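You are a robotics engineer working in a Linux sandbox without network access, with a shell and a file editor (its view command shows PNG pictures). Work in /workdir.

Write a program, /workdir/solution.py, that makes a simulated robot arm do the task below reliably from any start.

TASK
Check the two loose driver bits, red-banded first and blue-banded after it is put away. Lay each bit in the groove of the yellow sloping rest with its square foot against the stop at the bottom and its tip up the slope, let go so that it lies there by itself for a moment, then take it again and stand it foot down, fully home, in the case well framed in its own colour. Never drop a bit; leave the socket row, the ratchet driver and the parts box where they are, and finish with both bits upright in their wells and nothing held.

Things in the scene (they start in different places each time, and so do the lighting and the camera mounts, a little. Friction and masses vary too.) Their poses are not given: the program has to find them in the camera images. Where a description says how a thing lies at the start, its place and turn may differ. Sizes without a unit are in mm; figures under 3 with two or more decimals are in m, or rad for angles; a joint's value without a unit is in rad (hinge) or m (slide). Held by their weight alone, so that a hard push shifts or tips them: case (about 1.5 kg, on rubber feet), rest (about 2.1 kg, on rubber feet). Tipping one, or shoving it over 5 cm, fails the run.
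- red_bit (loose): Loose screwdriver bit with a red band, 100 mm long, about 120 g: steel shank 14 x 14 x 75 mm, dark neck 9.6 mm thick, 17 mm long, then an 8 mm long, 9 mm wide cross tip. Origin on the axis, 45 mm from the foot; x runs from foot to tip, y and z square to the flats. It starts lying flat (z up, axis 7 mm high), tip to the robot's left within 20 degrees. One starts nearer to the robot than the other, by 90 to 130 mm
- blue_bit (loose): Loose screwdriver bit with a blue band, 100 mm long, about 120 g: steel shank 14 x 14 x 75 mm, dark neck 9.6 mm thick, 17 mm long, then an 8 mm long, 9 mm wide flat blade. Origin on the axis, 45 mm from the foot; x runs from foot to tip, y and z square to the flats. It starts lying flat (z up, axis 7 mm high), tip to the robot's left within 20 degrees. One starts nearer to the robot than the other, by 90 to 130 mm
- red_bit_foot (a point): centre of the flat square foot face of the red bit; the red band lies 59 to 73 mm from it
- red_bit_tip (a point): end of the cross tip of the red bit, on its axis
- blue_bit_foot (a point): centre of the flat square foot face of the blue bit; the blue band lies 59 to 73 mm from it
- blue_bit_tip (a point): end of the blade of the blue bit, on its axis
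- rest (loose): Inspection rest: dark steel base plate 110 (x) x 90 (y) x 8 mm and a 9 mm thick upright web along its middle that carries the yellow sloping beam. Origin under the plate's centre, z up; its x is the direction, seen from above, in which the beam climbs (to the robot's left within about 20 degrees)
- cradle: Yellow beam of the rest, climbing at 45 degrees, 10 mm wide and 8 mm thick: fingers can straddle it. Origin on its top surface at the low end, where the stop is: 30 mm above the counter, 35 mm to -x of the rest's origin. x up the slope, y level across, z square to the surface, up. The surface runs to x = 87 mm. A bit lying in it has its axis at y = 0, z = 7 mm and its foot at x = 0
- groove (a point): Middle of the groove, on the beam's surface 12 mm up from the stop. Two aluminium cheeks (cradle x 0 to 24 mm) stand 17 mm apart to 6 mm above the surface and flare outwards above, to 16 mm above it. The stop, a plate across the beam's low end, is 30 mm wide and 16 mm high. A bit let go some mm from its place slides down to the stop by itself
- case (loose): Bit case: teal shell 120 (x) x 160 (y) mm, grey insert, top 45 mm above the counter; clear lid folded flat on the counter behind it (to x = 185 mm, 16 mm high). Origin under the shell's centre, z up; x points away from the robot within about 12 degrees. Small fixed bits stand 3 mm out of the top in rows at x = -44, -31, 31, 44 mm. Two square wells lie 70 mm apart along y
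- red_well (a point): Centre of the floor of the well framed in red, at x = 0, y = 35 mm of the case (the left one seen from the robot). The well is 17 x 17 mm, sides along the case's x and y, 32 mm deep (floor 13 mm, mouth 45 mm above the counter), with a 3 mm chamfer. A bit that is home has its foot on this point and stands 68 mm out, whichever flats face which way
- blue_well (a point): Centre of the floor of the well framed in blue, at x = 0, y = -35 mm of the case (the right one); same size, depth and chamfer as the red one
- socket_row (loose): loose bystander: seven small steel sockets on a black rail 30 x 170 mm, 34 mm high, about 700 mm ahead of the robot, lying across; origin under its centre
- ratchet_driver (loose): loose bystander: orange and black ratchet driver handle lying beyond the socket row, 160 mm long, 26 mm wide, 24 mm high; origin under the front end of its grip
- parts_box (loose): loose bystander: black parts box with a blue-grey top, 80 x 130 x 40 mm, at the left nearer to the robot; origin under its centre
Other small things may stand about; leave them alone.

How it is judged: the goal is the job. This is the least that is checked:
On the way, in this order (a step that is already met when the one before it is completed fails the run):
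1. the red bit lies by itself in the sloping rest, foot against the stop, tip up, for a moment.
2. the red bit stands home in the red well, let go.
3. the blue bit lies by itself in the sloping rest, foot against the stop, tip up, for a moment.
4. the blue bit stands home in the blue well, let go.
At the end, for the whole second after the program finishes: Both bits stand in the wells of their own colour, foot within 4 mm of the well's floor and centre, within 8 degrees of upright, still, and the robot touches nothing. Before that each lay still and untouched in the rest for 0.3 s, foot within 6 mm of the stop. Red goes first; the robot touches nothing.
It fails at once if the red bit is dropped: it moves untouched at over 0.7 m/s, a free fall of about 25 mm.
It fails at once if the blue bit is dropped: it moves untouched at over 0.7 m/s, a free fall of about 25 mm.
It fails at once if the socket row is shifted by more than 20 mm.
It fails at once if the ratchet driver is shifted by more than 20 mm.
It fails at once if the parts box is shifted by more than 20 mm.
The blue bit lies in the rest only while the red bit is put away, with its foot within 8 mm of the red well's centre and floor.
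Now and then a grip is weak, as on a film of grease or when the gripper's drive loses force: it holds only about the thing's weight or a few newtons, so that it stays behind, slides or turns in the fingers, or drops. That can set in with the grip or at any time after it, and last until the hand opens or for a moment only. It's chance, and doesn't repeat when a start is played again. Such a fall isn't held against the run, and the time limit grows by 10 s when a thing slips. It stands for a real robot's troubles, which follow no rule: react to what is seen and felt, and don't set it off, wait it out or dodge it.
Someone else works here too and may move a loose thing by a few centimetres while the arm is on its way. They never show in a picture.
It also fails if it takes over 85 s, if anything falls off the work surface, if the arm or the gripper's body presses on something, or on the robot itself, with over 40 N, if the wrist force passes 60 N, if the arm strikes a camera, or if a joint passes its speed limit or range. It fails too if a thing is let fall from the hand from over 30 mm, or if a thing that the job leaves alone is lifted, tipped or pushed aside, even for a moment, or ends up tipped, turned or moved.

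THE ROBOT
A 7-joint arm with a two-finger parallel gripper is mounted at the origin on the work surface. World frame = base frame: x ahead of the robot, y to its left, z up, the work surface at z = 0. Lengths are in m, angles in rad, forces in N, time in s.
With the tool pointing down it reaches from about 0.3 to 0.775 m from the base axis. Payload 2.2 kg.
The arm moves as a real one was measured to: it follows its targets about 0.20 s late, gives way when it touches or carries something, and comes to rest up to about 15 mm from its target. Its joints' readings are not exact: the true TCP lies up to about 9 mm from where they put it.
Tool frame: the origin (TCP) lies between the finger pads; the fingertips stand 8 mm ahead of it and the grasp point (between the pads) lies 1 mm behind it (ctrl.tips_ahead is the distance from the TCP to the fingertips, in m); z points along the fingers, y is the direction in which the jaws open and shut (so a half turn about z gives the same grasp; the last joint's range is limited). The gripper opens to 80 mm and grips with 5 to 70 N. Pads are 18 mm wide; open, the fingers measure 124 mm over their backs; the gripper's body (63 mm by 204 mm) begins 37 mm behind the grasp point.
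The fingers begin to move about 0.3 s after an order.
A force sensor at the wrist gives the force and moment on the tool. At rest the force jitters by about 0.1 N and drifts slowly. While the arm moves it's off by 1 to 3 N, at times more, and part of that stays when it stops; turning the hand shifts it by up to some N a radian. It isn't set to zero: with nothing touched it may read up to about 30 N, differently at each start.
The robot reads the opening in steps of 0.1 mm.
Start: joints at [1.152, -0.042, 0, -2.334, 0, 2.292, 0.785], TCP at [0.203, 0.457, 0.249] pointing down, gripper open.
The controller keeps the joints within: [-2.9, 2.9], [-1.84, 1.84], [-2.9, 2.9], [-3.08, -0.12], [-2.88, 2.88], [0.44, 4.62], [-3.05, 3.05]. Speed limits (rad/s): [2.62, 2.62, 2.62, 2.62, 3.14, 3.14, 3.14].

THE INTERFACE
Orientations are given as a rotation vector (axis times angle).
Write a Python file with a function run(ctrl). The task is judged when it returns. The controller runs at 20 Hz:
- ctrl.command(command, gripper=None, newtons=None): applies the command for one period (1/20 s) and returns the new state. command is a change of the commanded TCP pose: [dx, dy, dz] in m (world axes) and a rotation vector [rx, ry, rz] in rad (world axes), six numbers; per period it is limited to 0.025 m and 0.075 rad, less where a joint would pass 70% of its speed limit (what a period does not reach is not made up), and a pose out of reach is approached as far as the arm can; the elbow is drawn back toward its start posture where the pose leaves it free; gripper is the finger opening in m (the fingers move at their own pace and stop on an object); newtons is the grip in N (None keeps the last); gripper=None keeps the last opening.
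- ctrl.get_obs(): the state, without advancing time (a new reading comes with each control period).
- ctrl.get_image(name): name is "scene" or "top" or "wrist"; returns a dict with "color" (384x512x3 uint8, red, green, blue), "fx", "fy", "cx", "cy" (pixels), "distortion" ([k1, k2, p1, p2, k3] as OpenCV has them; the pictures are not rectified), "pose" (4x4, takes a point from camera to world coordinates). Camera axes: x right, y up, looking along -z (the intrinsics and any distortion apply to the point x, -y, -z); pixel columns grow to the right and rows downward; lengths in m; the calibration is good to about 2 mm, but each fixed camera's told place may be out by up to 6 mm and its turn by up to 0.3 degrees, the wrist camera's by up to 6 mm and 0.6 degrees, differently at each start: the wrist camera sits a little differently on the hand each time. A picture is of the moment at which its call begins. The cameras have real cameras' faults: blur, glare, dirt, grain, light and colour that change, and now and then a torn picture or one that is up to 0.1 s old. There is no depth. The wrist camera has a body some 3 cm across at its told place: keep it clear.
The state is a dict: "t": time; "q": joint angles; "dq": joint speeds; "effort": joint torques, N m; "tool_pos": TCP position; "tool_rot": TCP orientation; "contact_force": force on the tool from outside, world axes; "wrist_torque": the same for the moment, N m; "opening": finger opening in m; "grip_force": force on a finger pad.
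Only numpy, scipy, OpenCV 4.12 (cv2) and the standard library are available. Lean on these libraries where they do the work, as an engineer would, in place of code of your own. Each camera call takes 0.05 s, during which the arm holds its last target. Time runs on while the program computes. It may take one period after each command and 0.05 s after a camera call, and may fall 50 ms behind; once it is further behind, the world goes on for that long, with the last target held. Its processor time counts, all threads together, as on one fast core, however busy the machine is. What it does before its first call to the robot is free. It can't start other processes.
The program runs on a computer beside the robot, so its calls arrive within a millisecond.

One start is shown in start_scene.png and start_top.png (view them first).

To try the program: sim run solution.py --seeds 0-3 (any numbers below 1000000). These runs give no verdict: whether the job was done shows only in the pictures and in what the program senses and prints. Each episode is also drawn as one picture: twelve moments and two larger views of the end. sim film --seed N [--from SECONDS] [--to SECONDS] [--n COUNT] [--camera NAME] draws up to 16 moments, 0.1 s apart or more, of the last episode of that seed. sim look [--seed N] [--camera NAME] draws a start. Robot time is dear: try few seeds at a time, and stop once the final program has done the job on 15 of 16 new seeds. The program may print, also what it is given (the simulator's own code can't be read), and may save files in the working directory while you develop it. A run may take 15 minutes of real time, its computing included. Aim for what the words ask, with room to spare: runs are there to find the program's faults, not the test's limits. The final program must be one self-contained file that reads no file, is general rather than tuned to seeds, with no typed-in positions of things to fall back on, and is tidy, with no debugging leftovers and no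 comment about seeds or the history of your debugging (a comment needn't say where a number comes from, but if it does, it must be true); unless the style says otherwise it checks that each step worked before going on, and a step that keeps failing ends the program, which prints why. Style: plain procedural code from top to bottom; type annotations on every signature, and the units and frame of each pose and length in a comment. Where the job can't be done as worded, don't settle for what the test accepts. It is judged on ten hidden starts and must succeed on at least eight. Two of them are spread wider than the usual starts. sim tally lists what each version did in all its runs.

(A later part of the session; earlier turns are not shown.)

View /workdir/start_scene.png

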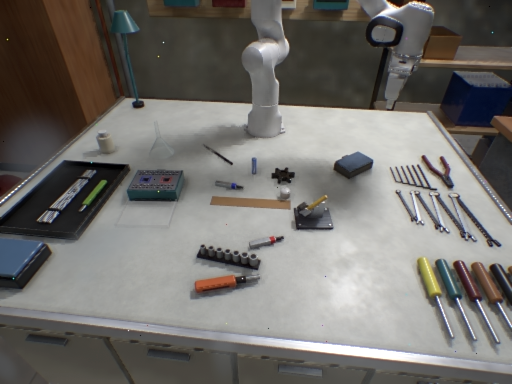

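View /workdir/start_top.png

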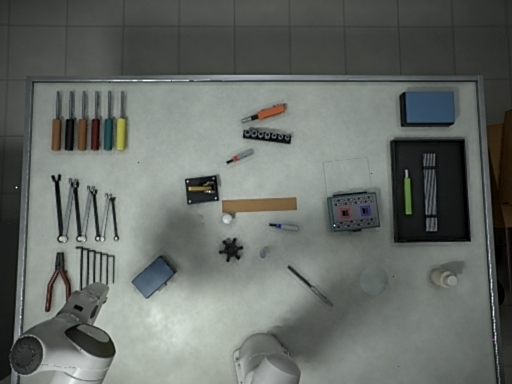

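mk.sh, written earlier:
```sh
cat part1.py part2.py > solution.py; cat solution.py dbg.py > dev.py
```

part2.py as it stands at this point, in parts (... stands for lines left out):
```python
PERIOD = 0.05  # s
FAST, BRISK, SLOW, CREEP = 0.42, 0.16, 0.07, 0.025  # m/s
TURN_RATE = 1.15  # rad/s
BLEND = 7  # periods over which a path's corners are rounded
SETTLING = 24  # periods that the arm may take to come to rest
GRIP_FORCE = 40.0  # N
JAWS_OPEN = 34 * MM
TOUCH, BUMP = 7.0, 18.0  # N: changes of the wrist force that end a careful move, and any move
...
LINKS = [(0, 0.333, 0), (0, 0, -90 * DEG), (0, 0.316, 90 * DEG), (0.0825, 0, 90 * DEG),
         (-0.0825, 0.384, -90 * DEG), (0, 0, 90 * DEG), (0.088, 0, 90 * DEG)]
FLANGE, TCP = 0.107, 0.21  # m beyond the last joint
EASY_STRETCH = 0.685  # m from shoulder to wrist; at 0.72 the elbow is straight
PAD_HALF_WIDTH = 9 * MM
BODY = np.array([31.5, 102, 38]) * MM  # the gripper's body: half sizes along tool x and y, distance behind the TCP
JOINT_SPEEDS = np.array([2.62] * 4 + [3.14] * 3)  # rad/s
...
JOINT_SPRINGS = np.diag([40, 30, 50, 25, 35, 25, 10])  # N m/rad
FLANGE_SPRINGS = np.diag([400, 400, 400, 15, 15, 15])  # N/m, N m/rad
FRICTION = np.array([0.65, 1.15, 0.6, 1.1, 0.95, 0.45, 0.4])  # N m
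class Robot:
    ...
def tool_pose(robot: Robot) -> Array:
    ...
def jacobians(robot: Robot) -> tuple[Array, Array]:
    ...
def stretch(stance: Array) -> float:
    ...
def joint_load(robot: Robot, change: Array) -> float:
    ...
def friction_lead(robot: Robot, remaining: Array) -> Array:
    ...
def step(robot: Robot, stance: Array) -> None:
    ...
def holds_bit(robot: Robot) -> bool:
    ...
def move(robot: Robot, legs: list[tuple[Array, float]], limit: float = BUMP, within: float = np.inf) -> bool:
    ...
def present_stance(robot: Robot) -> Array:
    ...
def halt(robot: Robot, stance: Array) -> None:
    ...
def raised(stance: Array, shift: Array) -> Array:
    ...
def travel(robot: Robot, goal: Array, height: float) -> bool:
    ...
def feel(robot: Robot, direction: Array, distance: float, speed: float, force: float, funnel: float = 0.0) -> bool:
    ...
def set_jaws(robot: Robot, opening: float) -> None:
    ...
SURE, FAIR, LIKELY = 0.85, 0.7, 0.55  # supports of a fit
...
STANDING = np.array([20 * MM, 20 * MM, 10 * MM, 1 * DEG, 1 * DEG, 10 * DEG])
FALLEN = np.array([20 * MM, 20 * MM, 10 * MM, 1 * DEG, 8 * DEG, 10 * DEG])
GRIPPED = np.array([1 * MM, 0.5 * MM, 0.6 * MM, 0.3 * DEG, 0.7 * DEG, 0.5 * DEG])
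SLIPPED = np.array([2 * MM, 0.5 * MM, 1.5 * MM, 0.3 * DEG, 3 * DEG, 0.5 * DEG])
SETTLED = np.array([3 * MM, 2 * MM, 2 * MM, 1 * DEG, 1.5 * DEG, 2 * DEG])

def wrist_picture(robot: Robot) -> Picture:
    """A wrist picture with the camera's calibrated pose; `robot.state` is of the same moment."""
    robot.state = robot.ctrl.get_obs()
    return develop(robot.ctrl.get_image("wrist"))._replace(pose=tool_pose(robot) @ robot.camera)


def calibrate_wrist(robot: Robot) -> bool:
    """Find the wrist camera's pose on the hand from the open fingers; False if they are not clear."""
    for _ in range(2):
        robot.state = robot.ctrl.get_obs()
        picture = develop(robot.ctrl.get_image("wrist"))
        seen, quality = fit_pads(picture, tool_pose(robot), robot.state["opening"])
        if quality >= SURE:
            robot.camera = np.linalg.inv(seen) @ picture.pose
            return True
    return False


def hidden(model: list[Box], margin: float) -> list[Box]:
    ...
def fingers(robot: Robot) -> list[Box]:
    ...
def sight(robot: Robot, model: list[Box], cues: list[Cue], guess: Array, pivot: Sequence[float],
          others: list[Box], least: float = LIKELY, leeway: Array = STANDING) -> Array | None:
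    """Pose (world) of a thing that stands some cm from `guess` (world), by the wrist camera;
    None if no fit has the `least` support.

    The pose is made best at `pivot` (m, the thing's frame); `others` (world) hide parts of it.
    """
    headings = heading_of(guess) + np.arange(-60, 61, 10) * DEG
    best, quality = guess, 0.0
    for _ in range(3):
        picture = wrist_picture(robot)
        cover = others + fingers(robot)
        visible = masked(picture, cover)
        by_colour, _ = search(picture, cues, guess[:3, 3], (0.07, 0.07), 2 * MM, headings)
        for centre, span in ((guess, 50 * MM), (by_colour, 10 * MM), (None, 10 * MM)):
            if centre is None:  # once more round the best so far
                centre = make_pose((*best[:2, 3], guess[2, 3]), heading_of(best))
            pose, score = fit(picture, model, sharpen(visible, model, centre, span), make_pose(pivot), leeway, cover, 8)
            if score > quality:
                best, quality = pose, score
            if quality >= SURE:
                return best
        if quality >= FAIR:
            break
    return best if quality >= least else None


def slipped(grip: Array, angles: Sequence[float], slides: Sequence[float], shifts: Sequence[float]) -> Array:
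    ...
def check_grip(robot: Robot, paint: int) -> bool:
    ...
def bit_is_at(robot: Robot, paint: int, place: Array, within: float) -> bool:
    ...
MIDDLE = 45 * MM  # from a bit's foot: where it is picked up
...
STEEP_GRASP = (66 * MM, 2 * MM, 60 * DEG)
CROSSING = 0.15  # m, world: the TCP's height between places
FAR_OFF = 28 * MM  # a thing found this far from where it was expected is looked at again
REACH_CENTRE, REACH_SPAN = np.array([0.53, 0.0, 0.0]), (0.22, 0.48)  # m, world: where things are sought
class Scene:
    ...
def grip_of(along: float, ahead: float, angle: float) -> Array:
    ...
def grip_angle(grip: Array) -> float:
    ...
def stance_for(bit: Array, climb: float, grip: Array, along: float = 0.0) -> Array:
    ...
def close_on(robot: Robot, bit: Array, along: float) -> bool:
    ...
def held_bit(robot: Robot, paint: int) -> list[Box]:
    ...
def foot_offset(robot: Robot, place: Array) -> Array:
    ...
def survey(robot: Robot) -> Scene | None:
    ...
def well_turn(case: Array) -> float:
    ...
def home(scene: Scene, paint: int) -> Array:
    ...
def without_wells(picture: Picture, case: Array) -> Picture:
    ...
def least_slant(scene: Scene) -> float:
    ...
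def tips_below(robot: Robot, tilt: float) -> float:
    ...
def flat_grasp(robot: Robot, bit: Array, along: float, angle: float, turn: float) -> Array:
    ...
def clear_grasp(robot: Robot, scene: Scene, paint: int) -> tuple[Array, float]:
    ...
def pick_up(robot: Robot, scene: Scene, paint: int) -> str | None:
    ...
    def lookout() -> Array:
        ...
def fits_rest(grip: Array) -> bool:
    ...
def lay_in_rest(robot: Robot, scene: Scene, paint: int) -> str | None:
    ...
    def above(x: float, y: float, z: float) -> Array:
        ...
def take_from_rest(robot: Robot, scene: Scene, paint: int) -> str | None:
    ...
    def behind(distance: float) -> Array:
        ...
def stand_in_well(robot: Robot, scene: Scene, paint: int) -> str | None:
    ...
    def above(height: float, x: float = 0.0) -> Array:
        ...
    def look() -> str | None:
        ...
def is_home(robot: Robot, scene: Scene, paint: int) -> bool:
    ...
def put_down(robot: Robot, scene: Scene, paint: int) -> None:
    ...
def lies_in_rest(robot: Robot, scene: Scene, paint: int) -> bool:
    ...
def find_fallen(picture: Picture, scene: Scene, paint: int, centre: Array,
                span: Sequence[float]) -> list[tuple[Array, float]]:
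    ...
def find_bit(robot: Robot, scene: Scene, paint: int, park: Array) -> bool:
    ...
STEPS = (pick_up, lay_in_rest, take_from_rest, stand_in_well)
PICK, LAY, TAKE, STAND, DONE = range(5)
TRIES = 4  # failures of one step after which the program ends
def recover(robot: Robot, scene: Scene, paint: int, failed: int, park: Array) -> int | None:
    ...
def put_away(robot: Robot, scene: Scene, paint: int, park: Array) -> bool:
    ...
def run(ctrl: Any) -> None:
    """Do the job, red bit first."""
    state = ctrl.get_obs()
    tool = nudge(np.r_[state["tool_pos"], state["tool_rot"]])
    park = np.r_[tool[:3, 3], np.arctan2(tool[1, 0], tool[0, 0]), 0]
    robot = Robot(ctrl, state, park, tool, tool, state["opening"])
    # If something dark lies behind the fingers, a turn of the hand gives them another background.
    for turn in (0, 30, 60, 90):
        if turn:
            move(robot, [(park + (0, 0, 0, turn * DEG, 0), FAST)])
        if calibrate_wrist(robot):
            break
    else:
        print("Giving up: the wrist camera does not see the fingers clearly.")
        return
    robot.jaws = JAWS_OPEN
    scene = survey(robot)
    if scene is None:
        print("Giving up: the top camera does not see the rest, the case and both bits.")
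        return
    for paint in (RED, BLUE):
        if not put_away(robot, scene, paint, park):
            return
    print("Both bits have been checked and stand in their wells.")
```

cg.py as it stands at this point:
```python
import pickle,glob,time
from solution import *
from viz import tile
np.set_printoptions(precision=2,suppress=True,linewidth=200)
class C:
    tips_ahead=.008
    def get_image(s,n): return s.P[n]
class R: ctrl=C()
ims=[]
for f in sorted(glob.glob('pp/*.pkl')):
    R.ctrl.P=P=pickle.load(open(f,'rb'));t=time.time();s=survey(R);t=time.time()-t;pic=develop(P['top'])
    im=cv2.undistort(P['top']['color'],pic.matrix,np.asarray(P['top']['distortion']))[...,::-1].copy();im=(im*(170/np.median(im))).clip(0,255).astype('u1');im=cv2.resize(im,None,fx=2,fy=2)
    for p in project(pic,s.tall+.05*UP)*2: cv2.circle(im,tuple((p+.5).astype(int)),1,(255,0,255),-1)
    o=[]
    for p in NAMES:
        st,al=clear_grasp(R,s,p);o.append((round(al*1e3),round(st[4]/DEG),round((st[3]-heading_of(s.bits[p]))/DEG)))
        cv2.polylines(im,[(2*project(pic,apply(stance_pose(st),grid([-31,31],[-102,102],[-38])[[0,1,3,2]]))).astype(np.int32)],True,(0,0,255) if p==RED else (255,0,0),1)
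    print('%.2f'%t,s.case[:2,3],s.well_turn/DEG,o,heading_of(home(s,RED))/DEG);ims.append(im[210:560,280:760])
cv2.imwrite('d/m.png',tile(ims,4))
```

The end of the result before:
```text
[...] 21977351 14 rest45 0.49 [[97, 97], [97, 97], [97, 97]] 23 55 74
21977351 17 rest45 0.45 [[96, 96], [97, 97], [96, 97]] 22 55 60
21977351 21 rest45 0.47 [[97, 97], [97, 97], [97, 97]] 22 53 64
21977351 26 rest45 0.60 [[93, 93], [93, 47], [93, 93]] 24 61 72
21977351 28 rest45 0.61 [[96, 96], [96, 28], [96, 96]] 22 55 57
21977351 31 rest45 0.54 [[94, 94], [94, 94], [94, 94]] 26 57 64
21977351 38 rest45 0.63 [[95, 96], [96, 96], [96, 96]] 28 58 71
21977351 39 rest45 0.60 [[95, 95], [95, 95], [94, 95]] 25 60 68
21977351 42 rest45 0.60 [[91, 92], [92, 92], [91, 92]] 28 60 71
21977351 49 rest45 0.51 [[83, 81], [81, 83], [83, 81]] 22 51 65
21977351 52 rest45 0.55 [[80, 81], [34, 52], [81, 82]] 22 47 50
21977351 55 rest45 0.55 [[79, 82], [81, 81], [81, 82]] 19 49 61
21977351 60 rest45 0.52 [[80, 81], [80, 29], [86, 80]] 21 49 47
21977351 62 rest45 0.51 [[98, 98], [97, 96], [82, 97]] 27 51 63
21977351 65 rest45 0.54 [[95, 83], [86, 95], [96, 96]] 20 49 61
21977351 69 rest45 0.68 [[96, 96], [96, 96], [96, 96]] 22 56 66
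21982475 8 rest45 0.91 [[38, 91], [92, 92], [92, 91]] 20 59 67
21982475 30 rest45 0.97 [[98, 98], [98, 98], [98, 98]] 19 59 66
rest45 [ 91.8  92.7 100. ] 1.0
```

```bash
cd /workdir && python3 - <<'E'
s=open('part2.py').read()
s=s.replace('''def calibrate_wrist(robot: Robot) -> bool:
    """Find the wrist camera's pose on the hand from the open fingers; False if they are not clear."""''','''def calibrate_wrist(robot: Robot, least: float) -> bool:
    """Find the wrist camera's pose on the hand from the open fingers; False if the fit does not
    have the `least` support."""''').replace('''        if quality >= SURE:
            robot.camera''','''        if quality >= least:
            robot.camera''')
s=s.replace('''    for turn in (0, 30, 60, 90):
''','''    for turn, least in ((0, SURE), (30, FAIR), (60, FAIR), (0.1, LIKELY)):
''').replace("if calibrate_wrist(robot):","if calibrate_wrist(robot, least):").replace("(0.1, LIKELY)","(90, LIKELY)")
open('part2.py','w').write(s)
E
sh mk.sh; mkdir -p pq; cat > probe5.py <<'E'
import pickle,time
def run(ctrl):
    d={n:ctrl.get_image(n) for n in ('top','scene')};d['obs']=ctrl.get_obs();d['wrist']=ctrl.get_image('wrist')
    pickle.dump(d,open('pq/%d.pkl'%(time.time()*1e6%1e11),'wb'))
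E
sim run probe5.py --seeds 100-139 | tail -1
sed "s#pp/\*#pq/*#; s#    print('%.2f'%t,#    ob=P['obs'];T=nudge(np.r_[ob['tool_pos'],ob['tool_rot']]);w=develop(P['wrist']);sn,q=fit_pads(w,T,ob['opening']);print('q %.2f'%q,(np.linalg.inv(sn)@w.pose)[:3,3]*1e3,'rest',s.rest[:2,3],int(heading_of(s.rest)/DEG),#; s#,heading_of(home(s,RED))/DEG)#)#; s#im\[210:560,280:760\]#cv2.resize(im[190:570,260:780],None,fx=.75,fy=.75)#; s#tile(ims,4)#tile(ims,5)#" cg.py > cg2.py; OMP_NUM_THREADS=1 python3 cg2.py
```

View /workdir/d/m.png

```text
40 run
q 1.00 [ 83.01 -18.73 -84.87] rest [0.47 0.37] 103 [ 0.54 -0.31] 90.0 [(45, 0, 0), (45, 0, 0)]
q 1.00 [ 79.08 -14.91 -90.48] rest [ 0.43 -0.24] 81 [0.62 0.23] 90.0 [(45, 0, -24), (45, 0, 0)]
q 1.00 [ 84.19 -15.47 -83.98] rest [ 0.57 -0.25] 74 [0.58 0.19] 90.0 [(45, 0, 0), (45, 0, 0)]
q 1.00 [ 82.66 -16.48 -82.77] rest [0.51 0.2 ] 93 [ 0.55 -0.21] 90.0 [(45, 0, 32), (53, 0, 32)]
q 1.00 [ 81.08 -17.75 -86.97] rest [ 0.5  -0.34] 98 [0.44 0.28] 90.0 [(45, 0, 0), (45, 0, 0)]
q 1.00 [ 79.69 -21.11 -84.63] rest [ 0.49 -0.19] 90 [0.46 0.2 ] 90.0 [(45, 0, 0), (45, 0, 0)]
q 1.00 [ 80.03 -16.92 -83.08] rest [0.62 0.16] 88 [ 0.5  -0.29] 90.0 [(45, 0, 0), (45, 0, 0)]
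q 1.00 [ 83.63 -14.2  -83.59] rest [ 0.44 -0.31] 78 [0.47 0.38] 90.0 [(53, 0, 32), (45, 0, 0)]
q 0.75 [ 79.82 -20.73 -83.55] rest [0.6  0.32] 84 [ 0.41 -0.22] 90.0 [(45, 0, 0), (45, 0, 0)]
q 1.00 [ 85.22 -15.51 -87.73] rest [ 0.57 -0.36] 84 [0.41 0.25] 90.0 [(45, 0, 0), (45, 0, 8)]
q 1.00 [ 82.38 -17.27 -84.02] rest [ 0.58 -0.37] 96 [0.62 0.2 ] 90.0 [(40, -15, -32), (45, -15, 0)]
q 1.00 [ 83.96 -16.06 -82.25] rest [0.6  0.32] 88 [ 0.65 -0.23] 0.0 [(45, 0, 0), (45, 0, 0)]
q 1.00 [ 75.29 -16.12 -84.74] rest [ 0.58 -0.31] 94 [0.44 0.35] 90.0 [(45, 0, 0), (45, 0, 8)]
q 1.00 [ 82.88 -16.16 -87.74] rest [0.61 0.16] 97 [ 0.48 -0.34] 90.0 [(45, 0, 16), (45, 0, 0)]
q 1.00 [ 80.13 -19.25 -84.43] rest [ 0.52 -0.19] 72 [0.52 0.27] 90.0 [(45, 0, 0), (45, 0, 0)]
q 1.00 [ 79.79 -15.73 -92.03] rest [0.4 0.2] 100 [ 0.58 -0.34] 0.0 [(45, 0, 0), (45, 0, 0)]
q 0.90 [ 76.36 -12.79 -86.96] rest [ 0.52 -0.49] 50 [0.59 0.3 ] 90.0 [(45, 0, 0), (45, 0, 0)]
q 1.00 [ 79.19 -15.99 -90.6 ] rest [ 0.5  -0.33] 85 [0.6  0.34] 90.0 [(45, 0, 0), (45, 0, 0)]
q 0.75 [ 86.22 -16.82 -81.1 ] rest [ 0.58 -0.32] 76 [0.44 0.25] 90.0 [(45, 0, 0), (45, 0, 0)]
q 1.00 [ 79.85 -13.84 -86.92] rest [0.43 0.34] 79 [ 0.62 -0.22] 90.0 [(45, 0, 0), (45, 0, 0)]
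q 1.00 [ 80.49 -12.99 -87.02] rest [ 0.59 -0.28] 95 [0.47 0.19] 90.0 [(45, 0, 0), (45, 0, 0)]
q 1.00 [ 81.53 -15.27 -83.15] rest [0.44 0.25] 79 [ 0.43 -0.29] 90.0 [(45, 0, 0), (45, 0, 0)]
q 1.00 [ 77.1  -19.59 -83.67] rest [ 0.54 -0.21] 92 [0.44 0.34] 90.0 [(45, 0, 0), (45, 0, 0)]
q 1.00 [ 82.87 -17.1  -88.45] rest [ 0.5  -0.36] 80 [0.43 0.33] 90.0 [(45, 0, 0), (45, 0, 0)]
q 1.00 [ 84.42 -16.44 -86.4 ] rest [0.55 0.26] 98 [ 0.6  -0.18] 90.0 [(45, 0, 0), (45, 0, 0)]
q 1.00 [ 80.01 -18.22 -84.48] rest [ 0.47 -0.29] 79 [0.41 0.33] 90.0 [(45, 0, 0), (45, 0, 0)]
q 0.98 [ 83.21 -14.45 -88.04] rest [ 0.49 -0.2 ] 103 [0.54 0.21] 90.0 [(45, 0, 0), (45, 0, -8)]
q 1.00 [ 82.03 -13.8  -85.25] rest [ 0.52 -0.32] 106 [0.43 0.31] 90.0 [(45, 0, 0), (45, 0, 0)]
q 0.98 [ 77.11 -19.28 -86.1 ] rest [0.43 0.18] 86 [ 0.59 -0.24] 90.0 [(45, 0, 0), (45, 0, 0)]
q 0.96 [ 82.82 -13.7  -86.71] rest [0.46 0.35] 104 [ 0.58 -0.26] 90.0 [(45, 0, 0), (45, 0, 0)]
q 1.00 [ 83.37 -20.98 -85.24] rest [0.54 0.34] 121 [ 0.41 -0.34] 90.0 [(45, 0, 0), (45, 0, 0)]
q 0.98 [ 78.48 -13.93 -86.54] rest [ 0.55 -0.38] 78 [0.45 0.23] 90.0 [(45, 0, 0), (45, 0, 0)]
q 1.00 [ 79.78 -18.53 -83.12] rest [0.58 0.26] 102 [ 0.57 -0.26] 90.0 [(45, 0, 0), (45, 0, 0)]
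q 0.88 [ 76.86 -15.94 -82.84] rest [ 0.64 -0.18] 92 [0.49 0.23] 90.0 [(45, 0, 0), (45, 0, 0)]
q 1.00 [ 78.31 -11.8  -88.28] rest [0.42 0.32] 100 [ 0.63 -0.17] 90.0 [(45, 0, -8), (45, 0, 32)]
q 1.00 [ 82.34 -14.22 -90.3 ] rest [ 0.52 -0.24] 106 [0.58 0.35] 90.0 [(45, 0, 0), (45, 0, 16)]
q 1.00 [ 79.49 -11.29 -88.16] rest [ 0.42 -0.22] 85 [0.5  0.38] 90.0 [(45, 0, 0), (45, 0, 0)]
q 1.00 [ 75.77 -17.84 -86.76] rest [ 0.49 -0.31] 93 [0.6  0.29] 90.0 [(45, 0, 0), (45, 0, 0)]
q 1.00 [ 78.29  -9.37 -84.82] rest [ 0.52 -0.28] 104 [0.59 0.29] 90.0 [(45, 0, 0), (45, 0, 0)]
q 1.00 [ 83.43 -14.12 -82.62] rest [ 0.53 -0.33] 78 [0.51 0.18] 90.0 [(45, 0, 0), (45, 0, 0)]
```

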